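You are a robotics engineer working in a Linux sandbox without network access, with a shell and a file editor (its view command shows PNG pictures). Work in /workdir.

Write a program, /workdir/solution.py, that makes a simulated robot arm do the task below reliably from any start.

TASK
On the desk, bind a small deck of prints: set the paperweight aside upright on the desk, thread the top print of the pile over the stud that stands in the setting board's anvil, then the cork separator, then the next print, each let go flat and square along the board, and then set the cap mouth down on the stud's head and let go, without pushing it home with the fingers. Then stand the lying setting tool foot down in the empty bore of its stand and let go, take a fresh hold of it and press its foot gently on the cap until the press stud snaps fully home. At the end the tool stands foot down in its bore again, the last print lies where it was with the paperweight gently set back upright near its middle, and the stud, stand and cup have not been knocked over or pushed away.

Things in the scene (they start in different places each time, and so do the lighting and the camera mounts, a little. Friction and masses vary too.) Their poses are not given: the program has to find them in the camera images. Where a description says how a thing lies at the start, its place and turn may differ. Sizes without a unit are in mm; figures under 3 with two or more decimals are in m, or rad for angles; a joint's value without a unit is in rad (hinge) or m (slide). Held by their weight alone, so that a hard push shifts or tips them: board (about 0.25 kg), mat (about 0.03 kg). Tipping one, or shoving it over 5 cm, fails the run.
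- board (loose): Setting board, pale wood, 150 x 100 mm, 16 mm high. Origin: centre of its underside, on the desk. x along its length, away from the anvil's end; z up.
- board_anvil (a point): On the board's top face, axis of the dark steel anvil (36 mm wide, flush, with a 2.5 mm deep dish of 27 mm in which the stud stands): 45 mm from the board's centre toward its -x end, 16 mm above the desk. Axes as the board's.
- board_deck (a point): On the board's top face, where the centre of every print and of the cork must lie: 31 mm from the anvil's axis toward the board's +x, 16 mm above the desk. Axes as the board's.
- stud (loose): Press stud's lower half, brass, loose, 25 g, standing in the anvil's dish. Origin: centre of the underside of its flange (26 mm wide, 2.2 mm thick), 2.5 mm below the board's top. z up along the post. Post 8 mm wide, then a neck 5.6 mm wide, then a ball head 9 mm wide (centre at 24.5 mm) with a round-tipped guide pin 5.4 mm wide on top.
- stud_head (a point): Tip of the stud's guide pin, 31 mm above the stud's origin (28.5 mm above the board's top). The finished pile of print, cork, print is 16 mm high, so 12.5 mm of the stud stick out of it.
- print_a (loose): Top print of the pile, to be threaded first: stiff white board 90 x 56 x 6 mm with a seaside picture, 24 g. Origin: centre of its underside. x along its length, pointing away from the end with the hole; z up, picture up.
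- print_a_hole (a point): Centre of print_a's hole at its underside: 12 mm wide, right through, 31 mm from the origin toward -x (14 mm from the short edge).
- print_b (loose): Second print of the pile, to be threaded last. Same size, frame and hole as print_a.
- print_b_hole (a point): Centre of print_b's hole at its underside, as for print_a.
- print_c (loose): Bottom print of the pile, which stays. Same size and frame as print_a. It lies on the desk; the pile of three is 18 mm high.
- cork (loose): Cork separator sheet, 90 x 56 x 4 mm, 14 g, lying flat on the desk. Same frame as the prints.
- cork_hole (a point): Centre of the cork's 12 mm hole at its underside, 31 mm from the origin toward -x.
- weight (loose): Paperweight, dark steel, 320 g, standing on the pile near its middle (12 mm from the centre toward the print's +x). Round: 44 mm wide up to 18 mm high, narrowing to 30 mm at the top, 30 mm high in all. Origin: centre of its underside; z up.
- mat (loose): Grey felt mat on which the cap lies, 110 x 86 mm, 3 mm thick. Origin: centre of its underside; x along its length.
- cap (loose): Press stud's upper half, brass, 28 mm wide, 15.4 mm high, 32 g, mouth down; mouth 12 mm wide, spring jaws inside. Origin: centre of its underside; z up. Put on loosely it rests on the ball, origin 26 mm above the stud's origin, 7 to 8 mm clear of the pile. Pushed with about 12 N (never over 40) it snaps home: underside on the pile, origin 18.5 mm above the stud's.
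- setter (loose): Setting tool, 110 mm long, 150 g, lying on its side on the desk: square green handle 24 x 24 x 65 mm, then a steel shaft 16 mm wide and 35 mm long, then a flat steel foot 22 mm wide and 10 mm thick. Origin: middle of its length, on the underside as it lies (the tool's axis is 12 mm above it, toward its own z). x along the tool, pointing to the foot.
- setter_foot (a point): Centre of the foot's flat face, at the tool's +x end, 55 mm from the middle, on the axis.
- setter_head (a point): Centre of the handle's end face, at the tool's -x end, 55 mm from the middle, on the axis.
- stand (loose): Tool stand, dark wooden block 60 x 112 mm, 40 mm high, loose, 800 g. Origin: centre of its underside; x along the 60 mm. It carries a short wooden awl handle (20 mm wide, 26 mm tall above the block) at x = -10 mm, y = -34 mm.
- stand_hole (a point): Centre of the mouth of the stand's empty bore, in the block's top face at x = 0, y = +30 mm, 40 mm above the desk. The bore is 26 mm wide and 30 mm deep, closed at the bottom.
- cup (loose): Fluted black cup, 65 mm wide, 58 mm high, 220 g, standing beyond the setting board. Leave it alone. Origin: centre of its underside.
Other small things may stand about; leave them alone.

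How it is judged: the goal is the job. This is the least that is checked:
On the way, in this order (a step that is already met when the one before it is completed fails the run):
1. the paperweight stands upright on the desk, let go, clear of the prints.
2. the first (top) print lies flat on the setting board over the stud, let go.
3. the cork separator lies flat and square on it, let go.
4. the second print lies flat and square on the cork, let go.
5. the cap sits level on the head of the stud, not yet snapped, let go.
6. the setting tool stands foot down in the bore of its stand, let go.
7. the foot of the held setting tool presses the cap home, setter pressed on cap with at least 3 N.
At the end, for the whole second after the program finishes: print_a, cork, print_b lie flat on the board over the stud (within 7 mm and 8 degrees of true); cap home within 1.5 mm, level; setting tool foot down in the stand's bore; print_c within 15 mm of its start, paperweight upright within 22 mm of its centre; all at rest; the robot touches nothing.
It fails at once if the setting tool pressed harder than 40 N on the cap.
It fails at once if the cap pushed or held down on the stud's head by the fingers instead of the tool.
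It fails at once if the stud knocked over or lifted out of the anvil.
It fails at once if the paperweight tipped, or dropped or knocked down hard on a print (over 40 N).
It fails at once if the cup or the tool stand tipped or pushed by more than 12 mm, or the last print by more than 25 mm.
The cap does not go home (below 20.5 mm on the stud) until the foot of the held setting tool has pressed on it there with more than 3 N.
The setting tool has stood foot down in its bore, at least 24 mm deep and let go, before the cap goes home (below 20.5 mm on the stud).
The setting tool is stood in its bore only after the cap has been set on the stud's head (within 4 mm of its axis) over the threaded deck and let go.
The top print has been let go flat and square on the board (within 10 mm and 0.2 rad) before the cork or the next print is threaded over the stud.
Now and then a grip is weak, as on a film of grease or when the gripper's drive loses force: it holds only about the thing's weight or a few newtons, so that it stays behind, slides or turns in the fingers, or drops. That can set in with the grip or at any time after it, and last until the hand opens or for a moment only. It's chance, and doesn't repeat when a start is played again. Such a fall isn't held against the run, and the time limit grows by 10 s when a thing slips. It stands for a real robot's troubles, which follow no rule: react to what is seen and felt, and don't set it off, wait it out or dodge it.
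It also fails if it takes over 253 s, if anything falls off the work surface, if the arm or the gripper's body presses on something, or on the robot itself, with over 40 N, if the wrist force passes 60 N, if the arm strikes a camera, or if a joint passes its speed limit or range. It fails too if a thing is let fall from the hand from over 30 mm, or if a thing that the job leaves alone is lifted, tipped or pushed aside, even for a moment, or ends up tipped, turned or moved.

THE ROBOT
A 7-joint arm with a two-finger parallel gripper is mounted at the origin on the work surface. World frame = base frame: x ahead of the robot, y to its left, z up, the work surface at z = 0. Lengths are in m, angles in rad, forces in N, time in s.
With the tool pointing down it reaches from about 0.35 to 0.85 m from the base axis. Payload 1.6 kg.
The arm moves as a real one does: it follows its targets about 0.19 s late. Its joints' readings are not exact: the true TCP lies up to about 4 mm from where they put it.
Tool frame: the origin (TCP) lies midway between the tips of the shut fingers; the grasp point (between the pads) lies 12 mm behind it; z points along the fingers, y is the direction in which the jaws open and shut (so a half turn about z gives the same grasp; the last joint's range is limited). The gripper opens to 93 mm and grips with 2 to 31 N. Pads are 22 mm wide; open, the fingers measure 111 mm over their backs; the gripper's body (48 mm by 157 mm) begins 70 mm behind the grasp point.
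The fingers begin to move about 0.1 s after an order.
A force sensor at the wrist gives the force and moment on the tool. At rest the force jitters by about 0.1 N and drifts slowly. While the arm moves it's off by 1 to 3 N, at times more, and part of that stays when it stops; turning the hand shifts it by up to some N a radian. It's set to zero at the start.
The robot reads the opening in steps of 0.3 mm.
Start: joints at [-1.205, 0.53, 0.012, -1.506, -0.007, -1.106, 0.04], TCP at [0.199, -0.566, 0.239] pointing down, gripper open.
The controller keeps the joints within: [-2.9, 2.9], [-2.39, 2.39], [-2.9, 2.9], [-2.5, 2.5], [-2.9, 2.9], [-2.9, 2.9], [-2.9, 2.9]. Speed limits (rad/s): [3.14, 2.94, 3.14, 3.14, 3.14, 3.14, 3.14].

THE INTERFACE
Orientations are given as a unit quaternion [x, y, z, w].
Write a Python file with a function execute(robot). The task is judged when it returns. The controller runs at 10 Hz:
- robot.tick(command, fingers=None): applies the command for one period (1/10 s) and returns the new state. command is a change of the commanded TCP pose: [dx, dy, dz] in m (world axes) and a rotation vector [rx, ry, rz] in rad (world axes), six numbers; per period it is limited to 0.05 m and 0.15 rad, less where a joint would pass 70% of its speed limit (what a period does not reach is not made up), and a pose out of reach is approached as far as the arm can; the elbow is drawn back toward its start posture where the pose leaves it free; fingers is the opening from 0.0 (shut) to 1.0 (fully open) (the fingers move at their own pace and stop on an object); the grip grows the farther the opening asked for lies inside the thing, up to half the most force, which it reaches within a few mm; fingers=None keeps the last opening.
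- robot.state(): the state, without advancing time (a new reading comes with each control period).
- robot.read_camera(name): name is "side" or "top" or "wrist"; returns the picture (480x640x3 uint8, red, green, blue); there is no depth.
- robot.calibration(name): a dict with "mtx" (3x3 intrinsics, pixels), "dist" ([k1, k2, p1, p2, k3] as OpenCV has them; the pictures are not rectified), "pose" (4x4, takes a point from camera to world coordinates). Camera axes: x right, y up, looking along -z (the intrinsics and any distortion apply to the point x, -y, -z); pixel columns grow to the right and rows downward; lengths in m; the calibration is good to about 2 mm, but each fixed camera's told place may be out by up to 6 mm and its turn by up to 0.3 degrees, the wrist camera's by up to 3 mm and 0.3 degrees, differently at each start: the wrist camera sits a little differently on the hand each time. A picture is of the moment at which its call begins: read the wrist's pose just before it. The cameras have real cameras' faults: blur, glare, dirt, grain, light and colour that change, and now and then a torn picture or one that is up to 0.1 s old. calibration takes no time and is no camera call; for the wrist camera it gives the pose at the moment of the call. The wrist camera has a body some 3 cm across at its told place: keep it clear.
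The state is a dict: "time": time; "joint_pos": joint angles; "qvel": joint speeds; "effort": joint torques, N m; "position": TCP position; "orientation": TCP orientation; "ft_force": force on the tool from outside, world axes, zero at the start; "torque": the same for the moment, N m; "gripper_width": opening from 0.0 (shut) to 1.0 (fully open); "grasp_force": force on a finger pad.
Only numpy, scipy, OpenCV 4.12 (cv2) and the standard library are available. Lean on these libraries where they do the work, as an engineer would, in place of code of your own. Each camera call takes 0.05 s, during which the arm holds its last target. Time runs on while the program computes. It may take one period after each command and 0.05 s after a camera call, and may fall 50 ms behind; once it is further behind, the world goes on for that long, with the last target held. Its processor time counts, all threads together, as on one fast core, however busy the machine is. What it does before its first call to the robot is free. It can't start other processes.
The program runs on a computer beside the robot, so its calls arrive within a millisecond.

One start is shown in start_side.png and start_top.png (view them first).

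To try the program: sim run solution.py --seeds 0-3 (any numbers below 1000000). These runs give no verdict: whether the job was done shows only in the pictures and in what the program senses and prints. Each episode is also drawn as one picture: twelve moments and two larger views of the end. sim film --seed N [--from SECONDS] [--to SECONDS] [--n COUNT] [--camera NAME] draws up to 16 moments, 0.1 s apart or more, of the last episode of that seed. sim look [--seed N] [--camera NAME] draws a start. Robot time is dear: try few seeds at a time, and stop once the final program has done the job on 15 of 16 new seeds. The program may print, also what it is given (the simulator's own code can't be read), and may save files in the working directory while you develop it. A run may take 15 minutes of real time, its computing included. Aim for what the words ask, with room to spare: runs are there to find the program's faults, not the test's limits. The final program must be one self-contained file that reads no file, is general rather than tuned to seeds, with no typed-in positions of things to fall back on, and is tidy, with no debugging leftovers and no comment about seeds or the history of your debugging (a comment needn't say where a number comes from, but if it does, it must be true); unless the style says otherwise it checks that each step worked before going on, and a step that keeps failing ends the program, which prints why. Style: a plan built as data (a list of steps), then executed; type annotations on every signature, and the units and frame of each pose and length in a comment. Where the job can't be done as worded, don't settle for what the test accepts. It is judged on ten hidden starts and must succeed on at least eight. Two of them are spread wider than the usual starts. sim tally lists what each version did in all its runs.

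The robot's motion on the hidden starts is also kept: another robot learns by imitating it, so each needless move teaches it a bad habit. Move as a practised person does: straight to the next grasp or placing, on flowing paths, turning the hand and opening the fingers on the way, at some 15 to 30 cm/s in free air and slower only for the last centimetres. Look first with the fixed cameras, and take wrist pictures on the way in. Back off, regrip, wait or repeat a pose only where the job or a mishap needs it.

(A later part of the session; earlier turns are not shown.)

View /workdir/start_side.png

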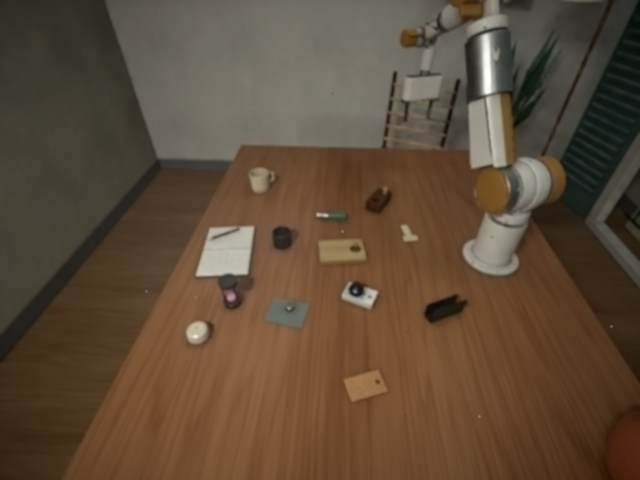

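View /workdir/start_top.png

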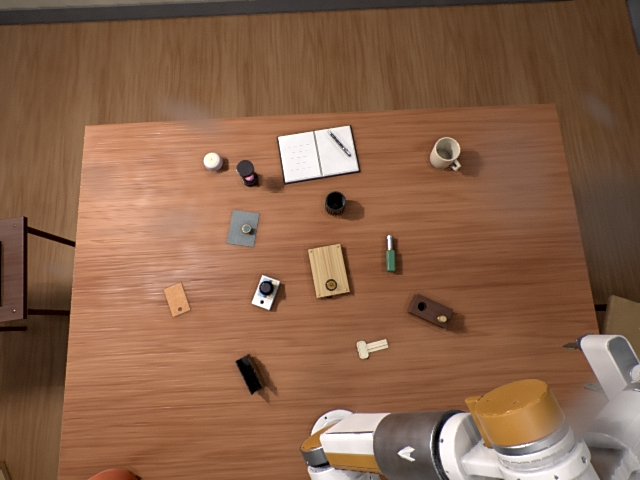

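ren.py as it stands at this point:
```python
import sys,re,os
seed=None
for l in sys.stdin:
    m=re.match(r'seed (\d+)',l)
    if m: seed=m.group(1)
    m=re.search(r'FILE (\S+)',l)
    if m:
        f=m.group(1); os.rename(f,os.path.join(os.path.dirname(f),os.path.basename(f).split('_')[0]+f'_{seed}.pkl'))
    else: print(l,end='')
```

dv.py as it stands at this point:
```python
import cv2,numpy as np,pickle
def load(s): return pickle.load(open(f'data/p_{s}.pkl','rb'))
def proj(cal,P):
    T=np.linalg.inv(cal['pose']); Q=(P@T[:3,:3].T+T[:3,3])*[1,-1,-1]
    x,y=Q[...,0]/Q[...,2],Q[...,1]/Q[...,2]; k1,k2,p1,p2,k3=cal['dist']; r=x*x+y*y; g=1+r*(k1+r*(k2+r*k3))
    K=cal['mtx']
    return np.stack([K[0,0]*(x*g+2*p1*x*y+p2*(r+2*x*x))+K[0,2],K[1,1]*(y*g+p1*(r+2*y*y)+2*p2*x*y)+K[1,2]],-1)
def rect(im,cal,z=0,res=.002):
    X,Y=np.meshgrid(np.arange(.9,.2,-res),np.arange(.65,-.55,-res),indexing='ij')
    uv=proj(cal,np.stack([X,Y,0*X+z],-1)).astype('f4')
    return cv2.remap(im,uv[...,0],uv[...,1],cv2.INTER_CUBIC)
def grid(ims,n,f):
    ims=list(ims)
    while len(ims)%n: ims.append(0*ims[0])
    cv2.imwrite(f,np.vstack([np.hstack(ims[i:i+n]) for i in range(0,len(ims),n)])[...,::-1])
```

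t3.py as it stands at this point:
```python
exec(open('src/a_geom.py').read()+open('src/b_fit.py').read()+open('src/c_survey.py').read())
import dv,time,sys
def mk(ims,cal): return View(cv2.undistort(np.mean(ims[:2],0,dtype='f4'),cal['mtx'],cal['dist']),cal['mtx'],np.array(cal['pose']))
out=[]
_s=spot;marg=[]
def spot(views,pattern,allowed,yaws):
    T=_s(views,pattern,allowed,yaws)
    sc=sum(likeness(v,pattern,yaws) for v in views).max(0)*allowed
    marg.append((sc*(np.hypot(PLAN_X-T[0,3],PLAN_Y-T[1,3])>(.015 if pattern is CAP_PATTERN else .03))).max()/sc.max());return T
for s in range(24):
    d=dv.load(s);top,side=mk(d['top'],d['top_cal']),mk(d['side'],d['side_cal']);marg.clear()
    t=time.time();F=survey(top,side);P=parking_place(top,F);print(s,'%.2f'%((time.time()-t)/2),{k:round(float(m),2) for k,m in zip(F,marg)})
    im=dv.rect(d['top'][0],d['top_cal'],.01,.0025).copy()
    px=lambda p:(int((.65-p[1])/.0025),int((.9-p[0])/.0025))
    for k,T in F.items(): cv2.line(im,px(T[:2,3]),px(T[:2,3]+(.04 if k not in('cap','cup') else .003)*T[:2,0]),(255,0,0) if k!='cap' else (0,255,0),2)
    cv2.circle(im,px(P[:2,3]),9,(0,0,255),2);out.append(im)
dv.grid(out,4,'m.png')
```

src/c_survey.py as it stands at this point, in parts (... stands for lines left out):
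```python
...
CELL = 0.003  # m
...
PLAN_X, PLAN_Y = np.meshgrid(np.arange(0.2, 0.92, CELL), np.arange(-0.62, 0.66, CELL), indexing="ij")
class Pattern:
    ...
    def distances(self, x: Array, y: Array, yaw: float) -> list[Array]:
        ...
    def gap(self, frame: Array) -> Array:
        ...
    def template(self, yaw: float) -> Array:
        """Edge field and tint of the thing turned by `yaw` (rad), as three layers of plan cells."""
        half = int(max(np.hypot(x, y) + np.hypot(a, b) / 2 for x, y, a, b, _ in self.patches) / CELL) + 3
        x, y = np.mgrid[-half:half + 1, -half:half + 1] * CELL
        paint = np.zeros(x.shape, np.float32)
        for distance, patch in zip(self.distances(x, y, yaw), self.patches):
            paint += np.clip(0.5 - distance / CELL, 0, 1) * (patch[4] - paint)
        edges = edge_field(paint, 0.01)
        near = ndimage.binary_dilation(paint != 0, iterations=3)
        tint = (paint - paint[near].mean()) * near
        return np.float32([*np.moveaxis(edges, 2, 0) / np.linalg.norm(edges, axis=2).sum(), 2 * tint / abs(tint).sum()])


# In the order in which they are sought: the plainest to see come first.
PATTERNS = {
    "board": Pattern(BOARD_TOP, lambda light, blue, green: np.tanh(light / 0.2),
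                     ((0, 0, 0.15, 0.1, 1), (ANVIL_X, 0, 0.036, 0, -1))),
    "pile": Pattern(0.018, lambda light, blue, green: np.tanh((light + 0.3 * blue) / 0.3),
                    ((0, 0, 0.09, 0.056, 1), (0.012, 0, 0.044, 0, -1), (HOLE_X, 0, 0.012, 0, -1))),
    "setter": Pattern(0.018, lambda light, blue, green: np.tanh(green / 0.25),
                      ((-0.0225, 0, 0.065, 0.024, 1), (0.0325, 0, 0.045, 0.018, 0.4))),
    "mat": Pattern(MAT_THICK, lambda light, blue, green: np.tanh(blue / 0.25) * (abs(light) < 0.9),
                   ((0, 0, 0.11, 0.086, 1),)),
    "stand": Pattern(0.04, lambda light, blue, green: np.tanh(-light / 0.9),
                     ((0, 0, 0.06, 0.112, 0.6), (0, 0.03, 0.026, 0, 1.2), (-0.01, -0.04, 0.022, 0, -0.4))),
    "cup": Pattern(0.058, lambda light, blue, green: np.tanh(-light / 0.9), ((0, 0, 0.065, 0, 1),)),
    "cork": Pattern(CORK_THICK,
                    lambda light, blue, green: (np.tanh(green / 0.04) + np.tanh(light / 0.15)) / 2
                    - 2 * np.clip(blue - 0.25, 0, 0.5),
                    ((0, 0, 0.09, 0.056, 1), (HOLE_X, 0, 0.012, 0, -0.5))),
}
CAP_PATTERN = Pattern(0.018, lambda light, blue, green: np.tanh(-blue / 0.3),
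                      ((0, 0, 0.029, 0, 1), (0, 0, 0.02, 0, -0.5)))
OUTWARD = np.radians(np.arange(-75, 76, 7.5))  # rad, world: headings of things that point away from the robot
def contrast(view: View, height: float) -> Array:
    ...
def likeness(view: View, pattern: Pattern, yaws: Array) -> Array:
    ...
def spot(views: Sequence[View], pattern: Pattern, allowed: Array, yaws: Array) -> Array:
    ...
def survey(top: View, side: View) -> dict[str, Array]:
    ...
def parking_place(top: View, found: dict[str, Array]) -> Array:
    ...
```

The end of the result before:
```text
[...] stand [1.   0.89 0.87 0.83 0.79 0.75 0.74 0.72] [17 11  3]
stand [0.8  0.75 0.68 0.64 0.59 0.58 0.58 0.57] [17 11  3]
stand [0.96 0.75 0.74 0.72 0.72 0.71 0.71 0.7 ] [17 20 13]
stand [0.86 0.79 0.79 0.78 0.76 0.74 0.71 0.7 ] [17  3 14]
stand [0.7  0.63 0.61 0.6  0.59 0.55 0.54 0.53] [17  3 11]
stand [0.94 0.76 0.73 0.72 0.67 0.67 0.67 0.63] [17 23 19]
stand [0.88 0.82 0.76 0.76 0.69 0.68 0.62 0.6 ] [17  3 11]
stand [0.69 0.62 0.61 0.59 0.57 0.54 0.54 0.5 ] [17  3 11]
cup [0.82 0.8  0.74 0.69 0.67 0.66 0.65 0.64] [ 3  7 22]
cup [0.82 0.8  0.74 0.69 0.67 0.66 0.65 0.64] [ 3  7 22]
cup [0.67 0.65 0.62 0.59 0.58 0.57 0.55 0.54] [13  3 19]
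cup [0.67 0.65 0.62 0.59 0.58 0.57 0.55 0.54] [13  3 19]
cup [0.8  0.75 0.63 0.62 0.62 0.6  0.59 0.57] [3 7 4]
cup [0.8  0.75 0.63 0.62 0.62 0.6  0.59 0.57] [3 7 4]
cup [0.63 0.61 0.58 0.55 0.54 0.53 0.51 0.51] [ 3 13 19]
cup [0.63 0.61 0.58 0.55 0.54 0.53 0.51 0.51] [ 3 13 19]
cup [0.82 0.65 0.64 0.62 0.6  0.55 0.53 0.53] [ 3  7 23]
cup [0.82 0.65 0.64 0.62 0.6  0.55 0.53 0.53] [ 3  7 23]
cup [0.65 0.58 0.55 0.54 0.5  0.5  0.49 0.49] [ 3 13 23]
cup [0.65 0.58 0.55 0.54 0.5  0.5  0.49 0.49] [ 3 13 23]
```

```bash
cd /workdir; python3 - <<'E'
s=open('src/c_survey.py').read()
a=s.index('    "stand": Pattern');b=s.index('    "cork": Pattern')
s=s[:a]+'''    "cup": Pattern(0.058, lambda light, blue, green: np.tanh(-light / 1.5), ((0, 0, 0.07, 0, 1),)),
    "stand": Pattern(0.04, lambda light, blue, green: np.tanh(-(light + 3 * green) / 0.7),
                     ((0, 0.003, 0.064, 0.122, 1), (-0.008, -0.04, 0.022, 0, -3))),
'''+s[b:]
open('src/c_survey.py','w').write(s)
E
cat > src/d_arm.py <<'E'
# ---------------------------------------------------------------------------- the arm

PERIOD = 0.1       # s
CRUISE = 0.26      # m/s, in free air
BRISK = 0.15       # m/s, just above things
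GENTLE = 0.05      # m/s, over the last centimetre
CREEP = 0.008      # m/s, when feeling for contact
TURN_RATE = 0.9    # rad/s
STIFFNESS = 6000   # N/m, of the hand's position control
DOWN = pose(roll=np.pi)  # the tool frame with fingers down and the camera toward +x
BLEND = signal.windows.hann(7)[1:-1] / 3  # rounds a path's corners and ends over half a second


class Slipped(Mishap):
    """The thing has left the fingers."""


@dataclass(frozen=True)
class Leg:
    """A straight piece of a path."""
    goal: Array                   # pose of the TCP
    speed: float = CRUISE         # m/s
    opening: float | None = None  # m, ordered as the leg begins


def coordinates(hand: Array) -> Array:
    """A TCP pose as x, y, z (m), yaw, pitch, roll (rad), with the yaw within the last joint's turn."""
    angles = Rotation.from_matrix((hand @ DOWN)[:3, :3]).as_euler("ZYX")
    bearing = np.arctan2(hand[1, 3], hand[0, 3])
    return np.r_[hand[:3, 3], bearing + wrap(angles[0] - bearing), angles[1:]]


class Arm:
    """Flowing moves, grips and pictures, on top of the robot's 10 Hz interface."""

    def __init__(self, robot: Any) -> None:
        self.robot = robot
        self.state = robot.state()
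        self.targets = [coordinates(self.hand)] * 5  # the latest targets, as coordinates()
        self.trim = np.zeros(6)        # added to the targets against sag, friction and lost commands
        self.sent = self.targets[-1]   # target plus trim, as last commanded
        self.forces = [self.force] * 5  # N, world: the latest readings
        self.speed = 0.0               # m/s, of the TCP
        self.order = FULL_OPENING      # m, opening asked for
        self.gripped: float | None = None  # m, opening on the thing in the hand
        self.mount_error = np.eye(4)   # takes the wrist camera from its told to its true pose, tool frame

    @property
    def hand(self) -> Array:
        """Pose of the TCP by the joints' readings."""
        return nudge(np.r_[self.state["position"], Rotation.from_quat(self.state["orientation"]).as_rotvec()])

    @property
    def target(self) -> Array:
        """Pose to which the TCP was last sent."""
        return pose(*self.targets[-1]) @ DOWN

    @property
    def force(self) -> Array:
        """Force on the hand (N, world)."""
        return np.array(self.state["ft_force"])

    @property
    def opening(self) -> float:
        """Gap between the pads (m)."""
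        return self.state["gripper_width"] * FULL_OPENING

    def tick(self, target: Array, trimmed: Sequence[int] = ()) -> None:
        """Go toward `target` (coordinates) for one period; at low speed, trim the listed axes."""
        if np.abs(np.diff(self.targets[-4:], axis=0))[:, :3].max() < 1.5 * CREEP * PERIOD:
            lag = 0.83 * self.targets[-3] + 0.17 * self.targets[-2] - coordinates(self.hand)
            self.trim[list(trimmed)] += 0.3 * lag[list(trimmed)]
        command, before = target + self.trim, self.state
        turn = Rotation.from_euler("ZYX", command[3:]) * Rotation.from_euler("ZYX", self.sent[3:]).inv()
        self.state = self.robot.tick(np.r_[command[:3] - self.sent[:3], turn.as_rotvec()], self.order / FULL_OPENING)
        self.speed = float(np.linalg.norm(np.subtract(self.state["position"], before["position"]))
                           / (self.state["time"] - before["time"]))
        self.sent, self.targets, self.forces = command, self.targets[1:] + [target], self.forces[1:] + [self.force]
        if self.gripped is not None and self.opening < self.gripped - 0.004:
            raise Slipped("the thing has slipped out of the fingers")

    def follow(self, legs: Sequence[Leg], trimmed: Sequence[int], stop: Callable[[], bool]) -> bool:
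        """Run through the legs without halting at their corners. True if `stop` cut the path short."""
        corners = np.array([self.targets[-1]] + [coordinates(leg.goal) for leg in legs])
        spans = np.diff(corners, axis=0)
        times = np.r_[0, np.cumsum(np.maximum(np.linalg.norm(spans[:, :3], axis=1) / [leg.speed for leg in legs],
                                              np.linalg.norm(spans[:, 3:], axis=1) / TURN_RATE) + 1e-6)]
        clock = np.arange(2 - len(BLEND), np.ceil(times[-1] / PERIOD) + len(BLEND)) * PERIOD
        path = np.column_stack([np.convolve(np.interp(clock, times, axis), BLEND, "valid") for axis in corners.T])
        for moment, target in zip(clock[len(BLEND) // 2:], path):
            for begin, leg in zip(times, legs):
                if leg.opening is not None and moment >= begin:
                    self.order = leg.opening
            self.tick(target, trimmed)
            if stop():
                return True
        return False

    def yield_to_contact(self) -> None:
        """Stay where the hand is now, without pushing."""
        here = self.targets[-1].copy()
        here[:3] = self.state["position"]
        self.targets = [here] * 5
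        self.tick(here)

    def move(self, *legs: Leg) -> None:
        """Move through free air; give up if the hand meets something."""
        rest = np.median(self.forces, axis=0)
        if self.follow(legs, (), lambda: bool(np.linalg.norm(self.force - rest) > 18)):
            self.yield_to_contact()
            raise Mishap("the hand met something in its way")

    def settle(self, tolerance: float = 0.002) -> None:
        """Let the hand come to rest within `tolerance` (m) of its target."""
        for _ in range(15):
            miss = np.abs(coordinates(self.hand) - self.targets[-1])
            if self.speed < 0.008 and miss[:3].max() < tolerance and miss[3:].max() < 0.01:
                return
            self.tick(self.targets[-1], range(6))

    def feel_down(self, way: Sequence[Leg], goal: Array, margin: float = 0.002, beyond: float = 0.005) -> float | None:
        """Go by `way` to `margin` (m) above the TCP pose `goal` and creep to `beyond` (m) below it.

        Stops at the first contact and gives its height over the goal (m), or None if there was none.
        """
        rest = np.median(self.forces, axis=0)[2]

        def touched() -> bool:
            rise = self.force[2] - np.median(self.forces[:-1], axis=0)[2]
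            slow = self.speed < 2 * CREEP
            return bool(rise > (1.5 if slow else 5) or self.force[2] - rest > (4 if slow else 7))

        legs = [*way, Leg(raised(goal, margin), GENTLE), Leg(raised(goal, -beyond), CREEP)]
        if not self.follow(legs, (0, 1, 3, 4, 5), touched):
            return None
        height = float(self.hand[2, 3] - goal[2, 3])
        self.yield_to_contact()
        return height

    def work_fingers(self, opening: float) -> None:
        """Order an opening (m) and wait until the fingers have stopped."""
        self.order = opening
        for count in range(20):
            before = self.opening
            self.tick(self.targets[-1])
            if count >= 2 and abs(self.opening - before) < 0.0005:
                return

    def grip(self, width: float) -> None:
        """Close on a thing `width` (m) wide and check that it is between the pads."""
        self.work_fingers(width - 0.012)
        if abs(self.opening - width) > 0.003:
            raise Mishap(f"the fingers closed to {self.opening * 1000:.0f} mm, not {width * 1000:.0f} mm")
        self.gripped = self.opening

    def let_go(self, gap: float = 0.010) -> None:
        """Open the fingers by `gap` (m)."""
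        self.gripped = None
        self.work_fingers(min(self.opening + gap, FULL_OPENING))

    def picture(self, name: str, count: int = 1) -> View:
        """The mean of `count` RGB pictures from a camera at its told pose."""
        calibration = self.robot.calibration(name)
        matrix = np.array(calibration["mtx"])
        image = np.mean([self.robot.read_camera(name) for _ in range(count)], axis=0, dtype=np.float32)
        return View(cv2.undistort(image, matrix, np.array(calibration["dist"])), matrix, np.array(calibration["pose"]))

    def calibrate_mount(self) -> None:
        """Find how the wrist camera sits on the hand from where it sees the green pads."""
        view, hand = self.picture("wrist", 2), self.hand
        greenness = cv2.GaussianBlur(4 * (view.image[..., 1] - view.image[..., 0]), (0, 0), 1.0)
        seen = fit(View(greenness, view.matrix, view.camera), pads(self.opening), hand,
                   Doubt((0.003, 0.003, 0.003, 0.001, 0.001, 0.003), reach=0.005))
        if seen.support < 0.4:
            raise Mishap("the wrist camera does not show the finger pads")
        self.mount_error = np.linalg.inv(seen.pose) @ hand
        self.mount = self.mount_error @ np.linalg.inv(hand) @ view.camera

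    def wrist_view(self) -> View:
        """A wrist picture, from the camera's true pose on the hand and with the fingers masked."""
        self.state = self.robot.state()
        view, hand = self.picture("wrist"), self.hand
        return View(opponent(view.image), view.matrix, hand @ self.mount,
                    [carry(hand, finger) for finger in fingers(self.opening)])


E
cat > src/e_job.py <<'E'
# ---------------------------------------------------------------------------- the job

SURVEYED = Doubt((0.02, 0.02, 0.004, 0.002, 0.002, 0.2), reach=0.018, turn=0.14)  # by the fixed cameras
ROUND = Doubt((0.02, 0.02, 0.0003, 0.002, 0.002, 0.001), reach=0.018)  # too small to judge its height
KNOWN = Doubt((0.001, 0.001, 0.001, 0.001, 0.001, 0.01))                # seen before from nearby
HELD = Doubt((0.002, 0.0007, 0.001, 0.005, 0.03, 0.01))                 # between the pads
TRAVEL = 0.078      # m, world z of the lowest part of hand or load: above the cup, the awl and the stud
SETTER_TILT = 0.44  # rad: the hand leans this far to take the lying setter, and still clears the awl
SHAPES = {"weight": WEIGHT, "print_a": PRINT, "cork": CORK, "print_b": PRINT, "cap": CAP, "setter": SETTER,
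          "board": BOARD, "stand": STAND, "mat": MAT, "print_c": PRINT}


class Job:
    """The skills of the job, and what is known of the desk."""

    def __init__(self, robot: Any) -> None:
        self.arm = Arm(robot)
        self.at: dict[str, Array] = {}  # latest pose of each thing
        self.held: str | None = None
        self.in_hand = np.eye(4)        # pose of the held thing, tool frame
        self.deck: list[str] = []       # the sheets threaded so far
        self.desk = 0.0                 # m, the desk's height by the arm's readings

    # ---- seeing

    def covers(self, *names: str) -> list[Array]:
        return [carry(self.arm.hand @ self.in_hand if name == self.held else self.at[name], solid)
                for name in names for solid in SHAPES[name].solids or [rings((0.028, 0), (0.028, CAP_HIGH))]]

    def find(self, name: str, guess: Array, doubt: Doubt, view: View, hidden: Sequence[Array] = (), need: float = 0.55) -> Array:
        for _ in range(3):
            seen = fit(View(view.image, view.matrix, view.camera, view.hidden + list(hidden)), SHAPES[name], guess, doubt)
            if seen.support >= need:
                self.at[name] = seen.pose
                return seen.pose
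            view = self.arm.wrist_view()
        raise Mishap(f"the {name} is not where it should be")

    def look(self, hand: Array, opening: float | None = None, *way: Leg) -> View:
        self.travel(hand, opening)
        self.arm.settle()
        return self.arm.wrist_view()

    def check_hold(self, view: View) -> None:
        hand = self.arm.hand
        self.in_hand = np.linalg.inv(hand) @ self.find(self.held, hand @ self.in_hand, HELD, view)

    # ---- moving

    def travel(self, goal: Array, opening: float | None = None) -> None:
        start = self.arm.target
        height = TRAVEL + self.hang()
        legs = []
        if start[2, 3] < height:
            legs.append(Leg(at_height(start, height), BRISK))
        legs.append(Leg(at_height(goal, max(height, goal[2, 3])), opening=opening))
        legs.append(Leg(goal, BRISK))
        self.arm.move(*legs)

    def hang(self) -> float:
        if self.held is None:
            return 0.0
        return max(0.0, self.arm.hand[2, 3] - np.vstack(self.covers(self.held))[:, 2].min())

    def hand_for(self, frame: Array) -> Array:
        return frame @ np.linalg.inv(self.in_hand)

    def take(self, name: str, width: float) -> None:
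        self.arm.grip(width)
        self.held, self.in_hand = name, np.linalg.inv(self.arm.hand) @ self.at[name]

    def release(self, gap: float = 0.010) -> None:
        self.at[self.held] = self.arm.hand @ self.in_hand
        self.held = None
        self.arm.let_go(gap)

    # ---- steps

    def survey(self) -> None:
        self.arm.calibrate_mount()
        top = self.arm.picture("top", 2)
        found = survey(top, self.arm.picture("side", 2))
        self.at = dict(found, parking=parking_place(top, found), cap=raised(found["cap"], MAT_THICK))
        for layer, name in enumerate(("print_c", "print_b", "print_a")):
            self.at[name] = raised(found["pile"], layer * PRINT_THICK)

    def sight_stud(self) -> None:
        view = self.look(self.at["board"] @ pose(x=ANVIL_X + 0.005, z=TRAVEL + 0.007) @ DOWN, 0.066)
        self.find("board", self.at["board"], SURVEYED, view)

    def park_weight(self) -> None:
        view = self.look(self.at["print_a"] @ pose(x=-0.02, z=0.07) @ DOWN, 0.06)
        top = self.find("print_a", self.at["print_a"], SURVEYED, view)
        self.at["print_b"], self.at["print_c"] = raised(top, -PRINT_THICK), raised(top, -2 * PRINT_THICK)
        self.desk = self.at["print_c"][2, 3]
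        self.find("weight", top @ pose(x=0.012, z=PRINT_THICK), ROUND, view)
        self.shift_weight(at_height(self.at["parking"], self.desk))

    def shift_weight(self, goal: Array) -> None:
        start = self.at["weight"]
        grasp = start @ pose(z=0.004) @ DOWN
        self.arm.move(Leg(raised(grasp, 0.035), BRISK), Leg(raised(grasp, 0.006), BRISK), Leg(grasp, GENTLE))
        self.arm.settle()
        self.take("weight", 0.044)
        goal = pose(*goal[:3, 3], yaw=heading(start))
        height = max(start[2, 3], goal[2, 3]) + 0.018
        way = [Leg(self.hand_for(at_height(start, height)), 0.08), Leg(self.hand_for(at_height(goal, height)), BRISK),
               Leg(self.hand_for(raised(goal, 0.008)), 0.1)]
        miss = self.arm.feel_down(way, self.hand_for(goal))
        self.release(0.016)

    def thread(self, name: str) -> None:
        thick = SHAPES[name].solids[0][:, 2].max()
        view = self.look(self.at[name] @ pose(x=-0.028, z=thick + 0.055) @ DOWN, 0.068)
        lying = self.find(name, self.at[name], SURVEYED, view)
        grasp = lying @ pose(x=-0.008) @ DOWN
        way = [Leg(raised(grasp, 0.022), BRISK), Leg(raised(grasp, 0.010), 0.1)]
        if name == "cork":
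            miss = self.arm.feel_down(way, grasp)
            self.at[name] = at_height(lying, lying[2, 3] + miss)
            self.arm.tick(self.arm.targets[-1] + [0, 0, 0.0005, 0, 0, 0])
        else:
            self.arm.move(*way, Leg(raised(grasp, 0.0018), GENTLE))
            self.arm.settle(0.0003)
        self.take(name, 0.056)
        level = BOARD_TOP + sum(SHAPES[other].solids[0][:, 2].max() for other in self.deck)
        seat = pose(x=ANVIL_X - HOLE_X, z=level)
        view = self.look(self.hand_for(self.at["board"] @ at_height(seat, STUD_TIP + 0.012)))
        self.check_hold(view)
        old = self.at["board"]
        self.find("board", old, KNOWN, view, self.covers(name, *self.deck), 0)
        self.at["board"] = old
        goal = self.hand_for(self.at["board"] @ seat)
        way = [Leg(raised(goal, STUD_TIP + 0.005 - level), GENTLE), Leg(raised(goal, STUD_TIP - 0.008 - level), 0.025)]
        miss = self.arm.feel_down(way, goal)
        if miss is None or miss > 0.003:
            raise Mishap("not down")
        self.release()
        self.deck.append(name)
        self.level = miss

    def set_cap(self) -> None:
        yaw = heading(self.at["board"])
        guess = pose(*self.at["cap"][:3, 3], yaw=yaw)
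        view = self.look(guess @ pose(x=-0.015, z=0.07) @ DOWN, 0.042)
        mat = self.find("mat", self.at["mat"], SURVEYED, view)
        cap = self.find("cap", at_height(guess, mat[2, 3] + MAT_THICK), ROUND, view)
        grasp = cap @ DOWN
        miss = self.arm.feel_down([Leg(raised(grasp, 0.028), BRISK), Leg(raised(grasp, 0.010), 0.1)], grasp)
        self.at["cap"] = raised(cap, miss)
        self.arm.tick(self.arm.targets[-1] + [0, 0, 0.0008, 0, 0, 0])
        self.take("cap", 0.028)
        seat = pose(x=ANVIL_X, z=CAP_LOOSE)
        view = self.look(self.hand_for(self.at["board"] @ raised(seat, 0.018)))
        self.check_hold(view)
        old = self.at["board"]
        self.find("board", old, KNOWN, view, self.covers("cap", *self.deck), 0)
        self.at["board"] = old
        goal = self.hand_for(raised(self.at["board"] @ seat, self.level + 0.001))
        self.arm.feel_down([], goal, margin=0.006, beyond=0.0)
        self.arm.settle(0.0004)
        self.release()
        self.arm.move(Leg(raised(self.arm.target, 0.04), BRISK))
        self.find("cap", self.at["cap"], ROUND, self.arm.wrist_view(), need=0)

    def stand_setter(self) -> None:
        lean = pose(x=-0.020, z=0.018, pitch=-SETTER_TILT) @ pose(z=-0.012) @ DOWN
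        view = self.look(raised(self.at["setter"] @ pose(x=-0.012) @ lean, 0.07), 0.04)
        grasp = self.find("setter", self.at["setter"], SURVEYED, view) @ lean
        miss = self.arm.feel_down([Leg(raised(grasp, 0.035), BRISK), Leg(raised(grasp, 0.008), 0.1)], raised(grasp, -0.0025), 0.003)
        self.at["setter"] = raised(self.at["setter"], miss)
        self.arm.tick(self.arm.targets[-1] + [0, 0, 0.001, 0, 0, 0])
        self.take("setter", 0.024)
        bore = self.at["stand"] @ BORE
        bearing = np.arctan2(bore[1, 3], bore[0, 3])
        yaws = bearing + np.radians(np.arange(-80, 81, 5))
        out = np.c_[np.cos(yaws), np.sin(yaws)]
        wrist = np.linalg.norm(bore[:2, 3] + 0.29 * out, axis=1)
        cup = np.linalg.norm(bore[:2, 3] + 0.155 * out - self.at["cup"][:2, 3], axis=1)
        yaw = yaws[np.argmin(abs(yaws - heading(self.at["setter"])) + 30 * (wrist - 0.78).clip(0) + 50 * (0.09 - cup).clip(0))]

        def over_bore(rise: float) -> Array:
            mouth = (self.at["stand"] @ BORE)[:3, 3]
            return self.hand_for(raised(pose(*mouth, yaw=yaw), rise) @ np.linalg.inv(FOOT))

        self.arm.move(Leg(raised(self.arm.target, 0.09), 0.2), Leg(over_bore(0.036)), Leg(over_bore(0.013), BRISK))
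        self.arm.settle()
        view = self.arm.wrist_view()
        self.check_hold(view)
        self.find("stand", self.at["stand"], SURVEYED, view, self.covers("setter") + [carry(self.at["stand"], AWL)], 0.3)
        miss = self.arm.feel_down([Leg(over_bore(0.005), GENTLE), Leg(over_bore(-0.004), 0.015)], over_bore(-BORE_DEEP), 0.003)
        if miss is None or miss > 0.005:
            raise Mishap("not down")
        self.release(0.022)

    def press(self) -> None:
        foot = self.at["setter"] @ FOOT
        foot = pose(*foot[:3, 3], yaw=heading(foot))
        self.arm.move(Leg(foot @ pose(z=0.08) @ DOWN))
        self.arm.settle()
        view = self.arm.wrist_view()
        foot = self.find("setter", foot @ np.linalg.inv(FOOT), Doubt((0.001, 0.003, 0.003, 0.05, 0.02, 0.02), 0.004), view, need=0.3) @ FOOT
        self.find("stand", self.at["stand"], SURVEYED, view, self.covers("setter") + [carry(self.at["stand"], AWL)], 0.3)
        self.arm.move(Leg(foot @ pose(z=0.08) @ DOWN, GENTLE))
        self.take("setter", 0.024)
        home = self.arm.hand
        top = raised(self.at["board"] @ pose(x=ANVIL_X, z=CAP_LOOSE + CAP_HIGH), self.level)
        view = self.look(self.hand_for(raised(top, 0.012) @ np.linalg.inv(FOOT)))
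        self.check_hold(view)
        old = self.at["board"]
        self.find("board", old, KNOWN, view, self.covers("setter", *self.deck), 0)
        self.at["board"] = old
        goal = self.hand_for(top @ np.linalg.inv(FOOT))
        rest = self.arm.force[2]
        self.arm.feel_down([], goal)
        for _ in range(40):
            push = self.arm.force[2] - rest
            self.arm.tick(self.arm.targets[-1] - [0, 0, np.clip((22 - push) / STIFFNESS * 0.4, -0.001, 0.001), 0, 0, 0])
            if push > 19:
                break
        self.arm.yield_to_contact()
        start = self.arm.target
        height = TRAVEL + self.hang()
        self.arm.move(Leg(at_height(start, height), BRISK), Leg(at_height(home, height)), Leg(raised(home, 0.04), BRISK))
        self.arm.settle()
        miss = self.arm.feel_down([Leg(raised(home, 0.026), 0.02)], home)
        self.release(0.022)
        self.arm.move(Leg(raised(self.arm.target, 0.05), BRISK))

    def return_weight(self) -> None:
        hover = self.at["weight"] @ pose(x=-0.015, z=0.085) @ DOWN
        self.arm.move(Leg(at_height(hover, 0.11), opening=0.06), Leg(hover, BRISK))
        self.arm.settle()
        self.find("weight", self.at["weight"], ROUND, self.arm.wrist_view())
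        self.shift_weight(self.at["print_c"] @ pose(x=0.004, z=PRINT_THICK))
        self.arm.move(Leg(raised(self.arm.target, 0.07), BRISK))


def execute(robot: Any) -> None:
    cv2.setNumThreads(1)
    job = Job(robot)
    job.survey(); job.sight_stud(); job.park_weight()
    for name in ("print_a", "cork", "print_b"):
        job.thread(name)
    job.set_cap(); job.stand_setter(); job.press(); job.return_weight()
E
cat > dbg_tail.py <<'E'

import pickle as _pk, time as _tm, traceback as _tb, inspect as _ins
_L={'ticks':[],'fits':[],'ev':[],'raw':[]}; _now=[0]
class _Rec:
    def __init__(s,r): s.r=r
    def __getattr__(s,n): return getattr(s.r,n)
    def tick(s,c,f=None):
        st=s.r.tick(c,f); _now[0]=st['time']; _L['ticks'].append((np.array(c),f,st)); return st
    def read_camera(s,n):
        im=s.r.read_camera(n); _L['raw'].append((n,_now[0],im)); return im
_fit=fit
def fit(view,shape,guess,doubt,*a,**k):
    r=_fit(view,shape,guess,doubt,*a,**k)
    name=next((n for n,v in globals().items() if v is shape and n.isupper()),'other')
    d=np.linalg.inv(guess)@r.pose
    _L['fits'].append((_now[0],name,len(_L['raw'])-1,view.matrix,view.camera,view.hidden,(shape.solids,shape.marks),guess,(doubt.spread,doubt.reach,doubt.turn),r.pose,r.support))
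    _L['ev'].append((_now[0],'fit %-7s sup %.2f at %s d %s rot %s'%(name,r.support,(r.pose[:3,3]*1e3).round(1),(d[:3,3]*1e3).round(1),np.degrees(Rotation.from_matrix(d[:3,:3]).as_rotvec()).round(1))))
    return r
def _wrap(cls,n,fmt):
    f=getattr(cls,n)
    def g(s,*a,**k):
        try: r=f(s,*a,**k)
        except Mishap as e:
            _L['ev'].append((_now[0],f'{n} raised {e!r}')); raise
        _L['ev'].append((_now[0],fmt(s,r,a))); return r
    setattr(cls,n,g)
_wrap(Arm,'feel_down',lambda s,r,a:'feel_down -> %s  F %s trim %s'%(None if r is None else round(r*1e3,2),np.round([f[2] for f in s.forces],1),(s.trim[:3]*1e3).round(1)))
_wrap(Arm,'grip',lambda s,r,a:'grip %.1f mm %.1f N z %.1f'%(s.opening*1e3,s.state['grasp_force'],s.hand[2,3]*1e3))
_wrap(Arm,'let_go',lambda s,r,a:'let go')
_ex=execute
def execute(robot):
    np.set_printoptions(suppress=True,linewidth=200)
    try: _ex(_Rec(robot))
    except Exception: print(_tb.format_exc()[-700:])
    if _VERB:
        for t,e in _L['ev']: print('%6.1f'%t,e)
    f=f'/workdir/data/r_{_tm.time_ns()}.pkl'; _pk.dump(_L,open(f,'wb')); print('FILE',f)
E
cat > go.sh <<'E'
#!/bin/bash
cd /workdir; cat src/*.py > solution.py; (cat solution.py dbg_tail.py; echo "_VERB=${V:-1}") > dbg.py
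sim run dbg.py --seeds $1 | python3 ren.py
E
cat > show.py <<'E'
import sys,pickle
sys.modules['sol']=type(sys)('sol');exec(open('solution.py').read(),sys.modules['sol'].__dict__)
from sol import *
import dv
DIST=np.array([0.0334,0,0,0,0])
def load(s): return pickle.load(open(f'data/r_{s}.pkl','rb'))
def view_of(L,f):
    im=cv2.undistort(L['raw'][f[2]][2],f[3],DIST); return im,View(opponent(im.astype('f4')),f[3],f[4],f[5])
def drawn(L,fs,label=''):
    im,_=view_of(L,fs[0])
    for f in fs:
        _,v=view_of(L,f);p,n=outline(v,Shape(*f[6]),f[9])
        for u in pixels(v.projection@f[9],p): cv2.circle(im,tuple(np.int32(u+.5)),1,(255,0,0),-1)
    cv2.putText(im,label+' %.1f '%f[0]+' '.join('%s %.2f'%(f[1],f[10]) for f in fs[:3]),(8,24),0,.7,(255,255,0),2);return im
if __name__=='__main__':
    L=load(sys.argv[1]);t0,t1=map(float,sys.argv[2:4]) if len(sys.argv)>2 else (1,999)
    G={}
    for f in L['fits']:
        if t0<=f[0]<=t1: G.setdefault(f[2],[]).append(f)
    ims=[drawn(L,g) for g in G.values()][:20]
    n=3 if len(ims)<10 else 4
    dv.grid(ims if n==3 else [cv2.resize(i,(500,375),interpolation=cv2.INTER_AREA) for i in ims],n,'m.png')
E
chmod +x go.sh; time ./go.sh 1; python3 show.py 1
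```

View /workdir/m.png

```text
seed 1: ran (25.56 s, 0.86 s of it while the program computed)
  peaks (forces smoothed over 0.04 s; joint_speed as a share of its limit): {'wrist_N': 15.43, 'joint_speed': 0.25}
  printed:
    Traceback (most recent call last):
      File "/workdir/dbg.py", line 890, in execute
        try: _ex(_Rec(robot))
             ~~~^^^^^^^^^^^^^
      File "/workdir/dbg.py", line 856, in execute
        job.thread(name)
        ~~~~~~~~~~^^^^^^
      File "/workdir/dbg.py", line 749, in thread
        raise Mishap("not down")
    program.Mishap: not down
    
       0.0 fit other   sup 0.70 at [ 200.6 -564.4  238.2] d [-1.  -1.6  0.3] rot [ 0.  -0.  -0.2]
       4.3 fit BOARD   sup 1.00 at [474.5 -33.2   4.2] d [  0.2 -11.2   4.2] rot [ 0.   0.  -2.2]
       6.7 fit PRINT   sup 0.97 at [615.  304.8  16.3] d [  5.5 -10.6   4.3] rot [-0.  -0.1 -4. ]
       6.7 fit WEIGHT  sup 0.93 at [626.7 302.4  22.1] d [-0.1  0.1 -0.2] rot [-0.  0.  0.]
       8.3 grip 43.0 mm 15.6 N z 26.5
       8.5 feel_down -> 17.76  F [0.4 1.5 5.2 7.3 6.3] trim [ 0.1  0.4 -0.4]
       8.9 let go
      10.2 fit PRINT   sup 0.95 at [615.1 304.7  16.5] d [ 0.  -0.1  0.2] rot [-0.  -0.1 -0. ]
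      12.0 grip 54.9 mm 15.5 N z 17.9
      14.7 fit PRINT   sup 0.98 at [460.5 -37.8  59.4] d [-0.2  0.3 -0.8] rot [-0.   1.6 -0. ]
      14.7 fit BOARD   sup 1.00 at [474.5 -33.2   3.6] d [ 0.   0.  -0.6] rot [ 0. -0.  0.]
      16.7 feel_down -> -1.49  F [-3.4 -3.5 -3.1 10.4 15.7] trim [ 0.4 -0.1 -0.7]
      17.1 let go
      19.4 fit CORK    sup 0.96 at [693.7 116.6   3.6] d [ 5.6 -6.7  3.6] rot [0.  0.  1.9]
      20.8 feel_down -> -0.49  F [-0.2  0.1  0.2 11.1 14.4] trim [-0.2 -0.1 -1. ]
      21.2 grip 54.9 mm 15.8 N z 3.2
      23.6 fit CORK    sup 0.81 at [461.6 -38.2  60.2] d [-0.1  0.1  0.2] rot [ 0.  -0.3 -0. ]
      23.6 fit BOARD   sup 1.00 at [474.6 -33.1   3.6] d [ 0.1  0.  -0.6] rot [ 0. -0. -0.]
      24.3 feel_down -> 27.88  F [ 0.  -0.2 -0.5  5.7 13. ] trim [-0.4  0.1 -0.9]
seed 1 drawn, picture: /workdir/pics/film_27_1.png
1 run

real	0m31.620s
user	0m0.055s
sys	0m0.003s
```

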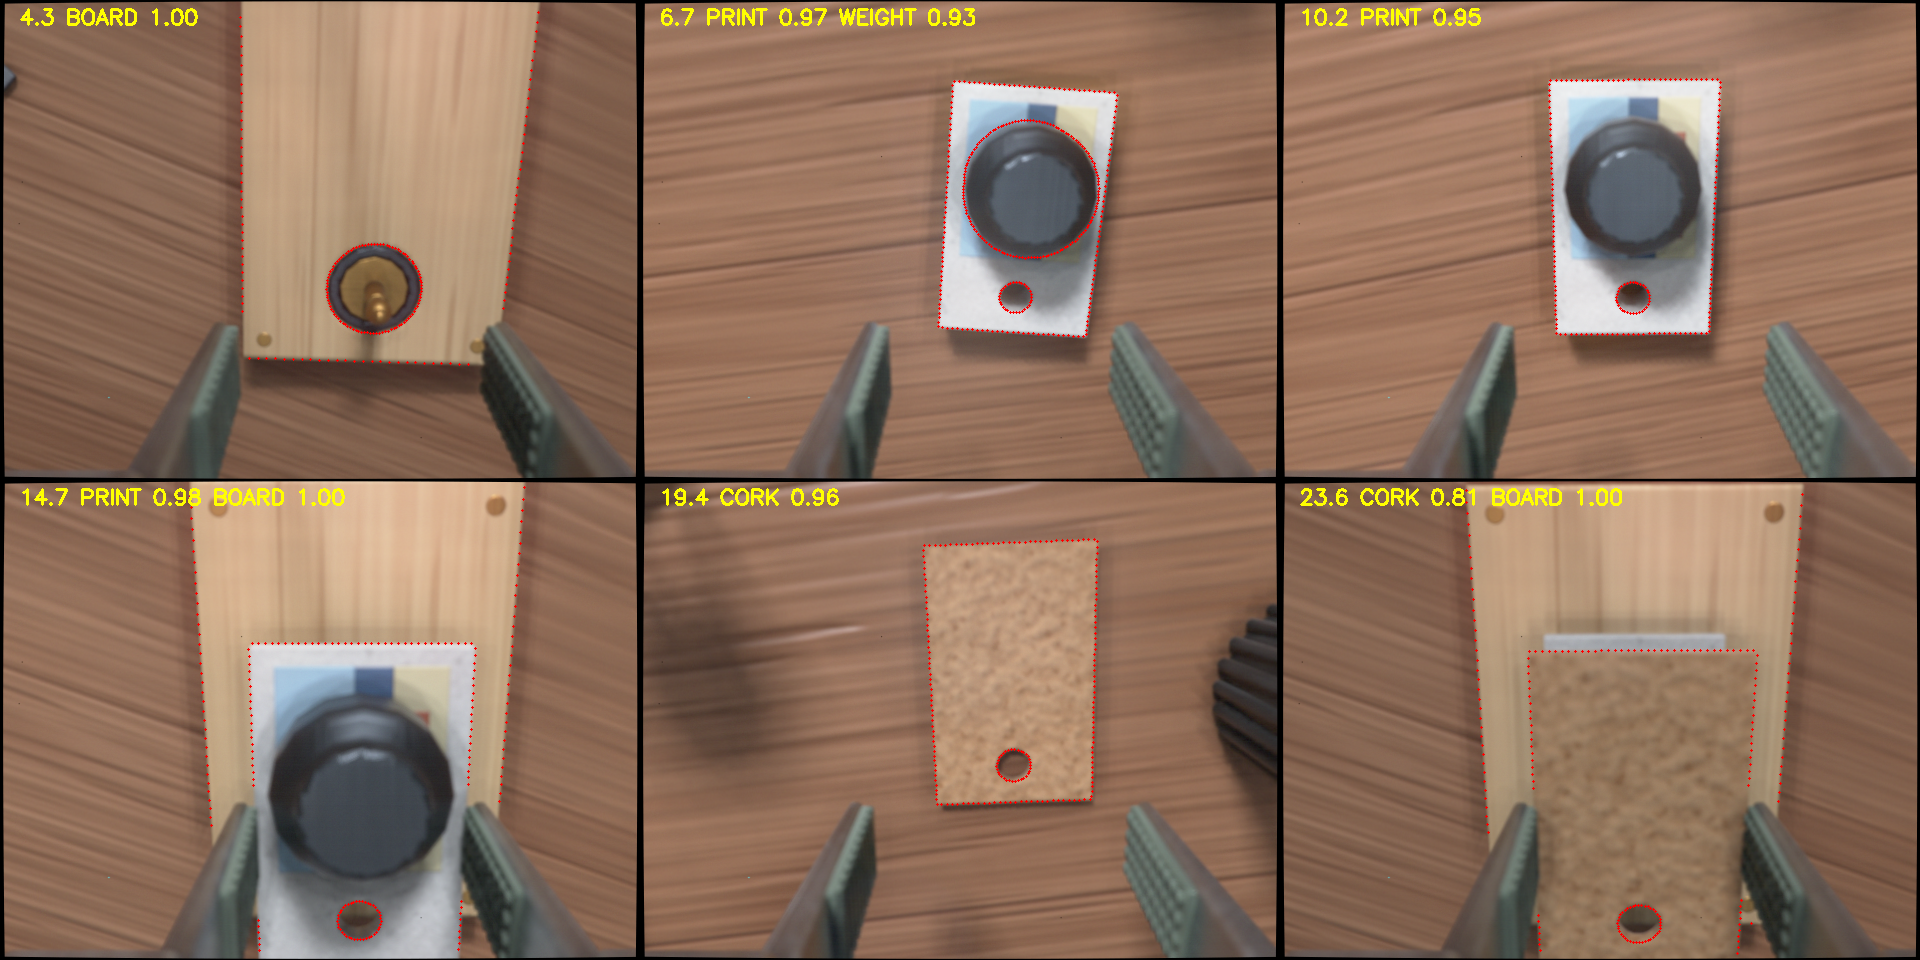

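```bash
cd /workdir; cat > tr.py <<'E'
import sys,pickle,numpy as np
np.set_printoptions(precision=1,suppress=True,linewidth=200)
L=pickle.load(open(f'data/r_{sys.argv[1]}.pkl','rb'))
for c,f,s in L['ticks']:
    if float(sys.argv[2])<=s['time']<=float(sys.argv[3]): print('%.2f'%s['time'],c[:3]*1e3,'pos',np.array2string(s['position']*1e3,precision=2),'F',s['ft_force'],'M',s['torque']*1e3,'w %.1f/%.1f g %.1f'%(s['gripper_width']*93,f*93,s['grasp_force']),np.array2string(s['joint_pos'],precision=2) if len(sys.argv)>4 else '')
E
python3 tr.py 1 6.7 9.2; python3 tr.py 1 14.6 17.3;python3 tr.py 1 20 21.8
```

```text
6.71 [ 0.   0.  -0.1] pos [591.1  319.1   82.39] F [0.1 0.6 0.3] M [11.9  0.3 12.3] w 60.1/60.0 g 0.0 
6.86 [ 1.  -0.5 -0.6] pos [591.16 319.51  81.89] F [ 0.5  1.1 -0. ] M [ 5.2 -8.9 15.9] w 60.1/60.0 g 0.0 
6.96 [ 4.  -1.8 -2.4] pos [591.87 319.19  81.49] F [0.2 1.1 0.3] M [18.6  2.6 21.1] w 60.1/60.0 g 0.0 
7.06 [ 8.  -3.6 -4.7] pos [594.4  318.19  80.37] F [ 0.2  0.4 -0. ] M [10.3 15.3  7.5] w 60.1/60.0 g 0.0 
7.16 [ 9.9 -4.5 -7.2] pos [599.92 315.89  77.4 ] F [-0.5  1.7 -0.1] M [ 8.8 21.3 23. ] w 60.1/60.0 g 0.0 
7.26 [ 7.8 -3.6 -9.7] pos [607.92 312.28  71.74] F [0.3 0.3 0.1] M [10.5 -2.1 18.2] w 60.1/60.0 g 0.0 
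7.36 [  3.9  -1.8 -11.3] pos [615.84 308.13  63.26] F [-0.6  0.3  0.7] M [ -3.2 -16.3   4.6] w 60.1/60.0 g 0.0 
7.46 [  1.   -0.4 -10.3] pos [621.8  304.86  52.88] F [0.8 0.3 0.7] M [  3.6 -17.3  15.8] w 60.1/60.0 g 0.0 
7.56 [ 0.   0.  -6.5] pos [624.62 303.21  42.43] F [ 0.3  0.2 -0.2] M [ -5.5 -10.4   4.4] w 60.1/60.0 g 0.0 
7.66 [ 0.   0.  -2.5] pos [625.59 302.99  34.22] F [-0.1  0.1 -0.1] M [-3.  -4.8 18.6] w 60.1/60.0 g 0.0 
7.76 [ 0.   0.  -0.5] pos [626.38 303.32  29.61] F [0.6 0.2 0.6] M [ -0.2 -16.7  21.1] w 60.1/60.0 g 0.0 
7.86 [ 0.  0. -0.] pos [627.09 303.57  27.85] F [ 0.3  0.6 -0.1] M [  3.4 -11.6  12.8] w 60.1/60.0 g 0.0 
7.96 [0. 0. 0.] pos [627.51 303.64  27.36] F [0.6 0.3 0.1] M [ 4.9 -5.6 11.8] w 60.1/60.0 g 0.0 
8.06 [0. 0. 0.] pos [627.43 303.48  26.96] F [0.2 0.7 0.4] M [ 8.2 -9.2 16.6] w 60.1/32.0 g 0.0 
8.16 [0. 0. 0.] pos [627.25 303.17  26.54] F [0.1 3.7 1.5] M [226.7 138.5 -12.3] w 43.0/32.0 g 15.8 
8.26 [0. 0. 0.] pos [627.3  303.18  26.5 ] F [-1.5  0.   5.2] M [-143.2  363.1   13.2] w 43.0/32.0 g 15.6 
8.36 [-0.2 -0.2  0.7] pos [627.3  303.17  26.47] F [-1.8 -0.   7.3] M [-130.9  428.2   17.7] w 43.0/32.0 g 15.6 
8.46 [ 0.6  0.7 -0.3] pos [627.3  303.17  26.48] F [-1.6  0.1  6.3] M [-125.8  361.9   14.5] w 43.0/32.0 g 15.6 
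8.56 [0. 0. 0.] pos [627.29 303.17  26.47] F [-1.3 -0.   7. ] M [-128.7  298.7    9.7] w 43.0/59.0 g 15.6 
8.66 [0. 0. 0.] pos [627.16 303.46  26.11] F [0.1 0.7 0. ] M [ 4.6 -5.7  7.1] w 55.6/59.0 g 0.0 
8.76 [0. 0. 0.] pos [627.15 303.56  25.92] F [0.2 0.7 0.1] M [ 7.3  6.2 16.8] w 58.8/59.0 g 0.0 
8.86 [0. 0. 0.] pos [627.24 303.52  25.89] F [0.1 0.6 0.3] M [ 5.9 -6.2  7.3] w 59.1/59.0 g 0.0 
8.96 [0.  0.  1.2] pos [627.24 303.48  25.87] F [-0.   0.8  0.1] M [ 8.  -6.7 12.2] w 59.1/59.0 g 0.0 
9.06 [0. 0. 5.] pos [626.93 303.35  26.01] F [ 0.5  0.6 -0.2] M [13.5 -3.5 10.6] w 59.1/59.0 g 0.0 
9.16 [ 0.  0. 10.] pos [626.38 303.09  28.36] F [0.4 0.4 0. ] M [ 5.2 -9.1 11.2] w 59.1/59.0 g 0.0 
14.61 [0. 0. 0.] pos [454.   -40.49  62.24] F [ 0.5  1.1 -3.6] M [-30.   56.8  17.5] w 54.6/44.0 g 15.5 
14.71 [ 0.  -0.1 -0. ] pos [453.44 -40.6   61.71] F [ 0.5  1.1 -3.3] M [-14.1  54.   12.2] w 54.6/44.0 g 15.5 
14.86 [ 0.2 -0.  -0.4] pos [453.27 -40.63  61.56] F [ 0.3  1.  -3.3] M [-24.8  65.9  21.6] w 54.6/44.0 g 15.5 
14.96 [ 0.3 -0.1 -1.5] pos [453.85 -40.63  61.34] F [ 0.1  0.9 -3.4] M [-15.8  56.3  24.6] w 54.6/44.0 g 15.5 
15.06 [ 0.1 -0.1 -2.7] pos [455.02 -40.77  60.64] F [ 0.4  1.1 -3.3] M [-28.7  57.2  10.3] w 54.6/44.0 g 15.5 
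15.16 [ 0.1 -0.1 -3.1] pos [455.54 -40.68  58.87] F [ 0.2  0.8 -3.4] M [-32.9  70.1  17. ] w 54.6/44.0 g 15.5 
15.26 [ 0.  -0.  -2.9] pos [454.79 -40.33  56.04] F [ 0.3  1.2 -3.9] M [-26.8  90.1  10. ] w 54.6/44.0 g 15.5 
15.36 [ 0.  -0.  -2.6] pos [454.38 -40.47  53.07] F [ 0.6  0.6 -3.2] M [-26.4  84.8  18.1] w 54.6/44.0 g 15.5 
15.46 [ 0.   0.  -2.6] pos [454.36 -41.14  50.3 ] F [ 0.3  0.5 -3.3] M [-39.3  81.8  10. ] w 54.6/44.0 g 15.5 
15.56 [ 0.  0. -3.] pos [454.43 -41.66  47.66] F [ 0.1  0.5 -3.5] M [-48.6  98.7  12.8] w 54.6/44.0 g 15.5 
15.66 [ 0.   0.  -3.8] pos [454.52 -41.57  44.86] F [-0.   1.1 -3.6] M [-41.9  94.2   8.1] w 54.6/44.0 g 15.5 
15.76 [ 0.   0.  -4.5] pos [454.59 -41.33  41.59] F [ 0.2  1.5 -3.7] M [-36.1  88.7  26.8] w 54.6/44.0 g 15.5 
15.86 [ 0.   0.  -4.6] pos [454.59 -41.19  37.65] F [-0.4  0.8 -3.3] M [-45.2  85.9  19.6] w 54.6/44.0 g 15.5 
15.96 [ 0.   0.  -3.8] pos [454.47 -41.12  33.23] F [ 0.1  0.8 -3.1] M [-38.1  82.7   7.2] w 54.6/44.0 g 15.5 
16.06 [ 0.   0.  -2.5] pos [454.29 -41.08  29.  ] F [ 0.1  0.2 -3.9] M [-32.9  81.1   5.5] w 54.6/44.0 g 15.5 
16.16 [ 0.   0.  -1.3] pos [454.19 -41.07  25.68] F [ 0.1  1.1 -3.6] M [-32.7  83.6  15.5] w 54.6/44.0 g 15.5 
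16.26 [ 0.   0.  -0.9] pos [454.09 -41.07  23.53] F [ 0.1  1.1 -3.4] M [-30.   85.9  20.4] w 54.6/44.0 g 15.5 
16.36 [ 0.   0.  -0.8] pos [453.94 -41.07  22.23] F [ 0.1  0.8 -3.5] M [-39.7  86.5  11.7] w 54.6/44.0 g 15.5 
16.46 [ 0.   0.  -0.8] pos [453.74 -41.07  21.27] F [ 0.2  0.8 -3.1] M [-38.8  59.6  13.4] w 54.9/44.0 g 15.5 
16.56 [ 0.1  0.1 -0.8] pos [453.76 -41.09  20.75] F [-3.1  2.5 10.4] M [137.8 561.   35.3] w 54.9/44.0 g 15.5 
16.66 [-0.5 -0.2  1.2] pos [453.78 -41.09  20.62] F [-3.9  3.3 15.7] M [300.1 705.7  43.6] w 54.9/44.0 g 15.5 
16.76 [0. 0. 0.] pos [453.78 -41.09  20.68] F [-2.9  2.7 10.4] M [221.4 528.9  31.2] w 54.9/64.9 g 15.5 
16.86 [0. 0. 0.] pos [454.59 -41.26  20.47] F [0.1 1.  0. ] M [-10.3   5.3  20.2] w 63.3/64.9 g 0.0 
16.96 [0. 0. 0.] pos [454.51 -41.34  20.18] F [0.1 0.8 0.2] M [-7.8 13.5 15.4] w 64.9/64.9 g 0.0 
17.06 [0. 0. 0.] pos [454.26 -41.33  20.05] F [-0.   0.7  0.3] M [ 3.2  8.2 15.3] w 64.9/64.9 g 0.0 
17.16 [0.  0.  1.2] pos [454.16 -41.3   20.1 ] F [0.1 1.  0.3] M [ 5.7  5.7 12.1] w 64.9/64.9 g 0.0 
17.26 [0. 0. 5.] pos [453.79 -41.26  20.42] F [-0.1  0.7 -0.1] M [-4.8 12.8  5. ] w 64.9/64.9 g 0.0 
20.01 [ 2.5 -1.1 -8.8] pos [678.26 120.43  31.53] F [ 0.3  0.4 -0.1] M [  3.9 -12.1  10.4] w 68.1/68.0 g 0.0 
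20.11 [ 0.6 -0.3 -6.1] pos [681.84 118.46  21.36] F [ 0.4  0.9 -0.5] M [ -0.9 -15.6  13. ] w 68.1/68.0 g 0.0 
20.21 [ 0.   0.  -3.6] pos [683.78 117.52  13.71] F [ 0.1  0.9 -0. ] M [-5.1 -5.9  7.1] w 68.1/68.0 g 0.0 
20.31 [ 0.   0.  -1.8] pos [684.8  117.38   8.97] F [ 0.4  0.8 -0.7] M [ 4.4 -0.6 25.4] w 68.1/68.0 g 0.0 
20.41 [ 0.  0. -1.] pos [685.57 117.54   6.4 ] F [ 0.3  0.8 -0.2] M [ 2.5 -3.1 10.9] w 68.1/68.0 g 0.0 
20.51 [ 0.   0.  -0.8] pos [686.25 117.68   4.96] F [0.6 0.6 0.1] M [  8.8 -14.2   8.8] w 68.1/68.0 g 0.0 
20.61 [ 0.   0.  -0.8] pos [686.75 117.73   3.93] F [0.4 0.1 0.2] M [  1.9 -27.9   9.4] w 68.1/68.0 g 0.0 
20.71 [-0.3 -0.1 -0.8] pos [686.77 117.68   3.14] F [-1.9  1.4 11.1] M [ -0.9 433.5  -7.8] w 68.1/68.0 g 5.5 
20.81 [1.  0.3 1.8] pos [686.79 117.68   3.11] F [-4.1  1.  14.4] M [ 25.6 803.6 -18.4] w 68.1/68.0 g 6.9 
20.91 [0.  0.  0.5] pos [686.78 117.68   3.14] F [-3.4  0.6 10.7] M [-17.3 670.9 -11.7] w 68.1/68.0 g 5.2 
21.01 [0. 0. 0.] pos [686.78 117.68   3.17] F [-2.8  0.6  7.9] M [-39.2 565.   -4.1] w 68.1/44.0 g 3.8 
21.11 [0. 0. 0.] pos [687.28 117.28   3.19] F [-0.6 -0.1  6. ] M [-52.6 144.9   1.9] w 54.9/44.0 g 15.8 
21.21 [0. 0. 0.] pos [687.31 117.26   3.19] F [-1.3 -0.3  5.6] M [-103.4  300.5   -3.8] w 54.9/44.0 g 15.8 
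21.31 [0.  0.  1.2] pos [687.31 117.27   3.2 ] F [-0.6 -0.3  3.9] M [-107.1  170.9   14.7] w 54.9/44.0 g 15.7 
21.41 [0. 0. 5.] pos [687.12 117.44   3.33] F [ 0.7  0.2 -0.1] M [ -3.3 -17.8  10.9] w 54.6/44.0 g 15.5 
21.51 [ 0.  0. 10.] pos [685.99 117.73   5.28] F [ 0.1  0.8 -1.1] M [15.1  3.1 19.1] w 54.6/44.0 g 15.5 
21.61 [ 0.   0.  13.7] pos [685.47 117.58  11.71] F [-0.3  0.4 -0.4] M [ 7.  -8.7 22. ] w 54.6/44.0 g 15.5 
21.71 [-0.1 -0.  15. ] pos [685.31 117.39  22.66] F [0.  0.8 0.1] M [ 6.8 -0.2 11.1] w 54.6/44.0 g 15.5
```

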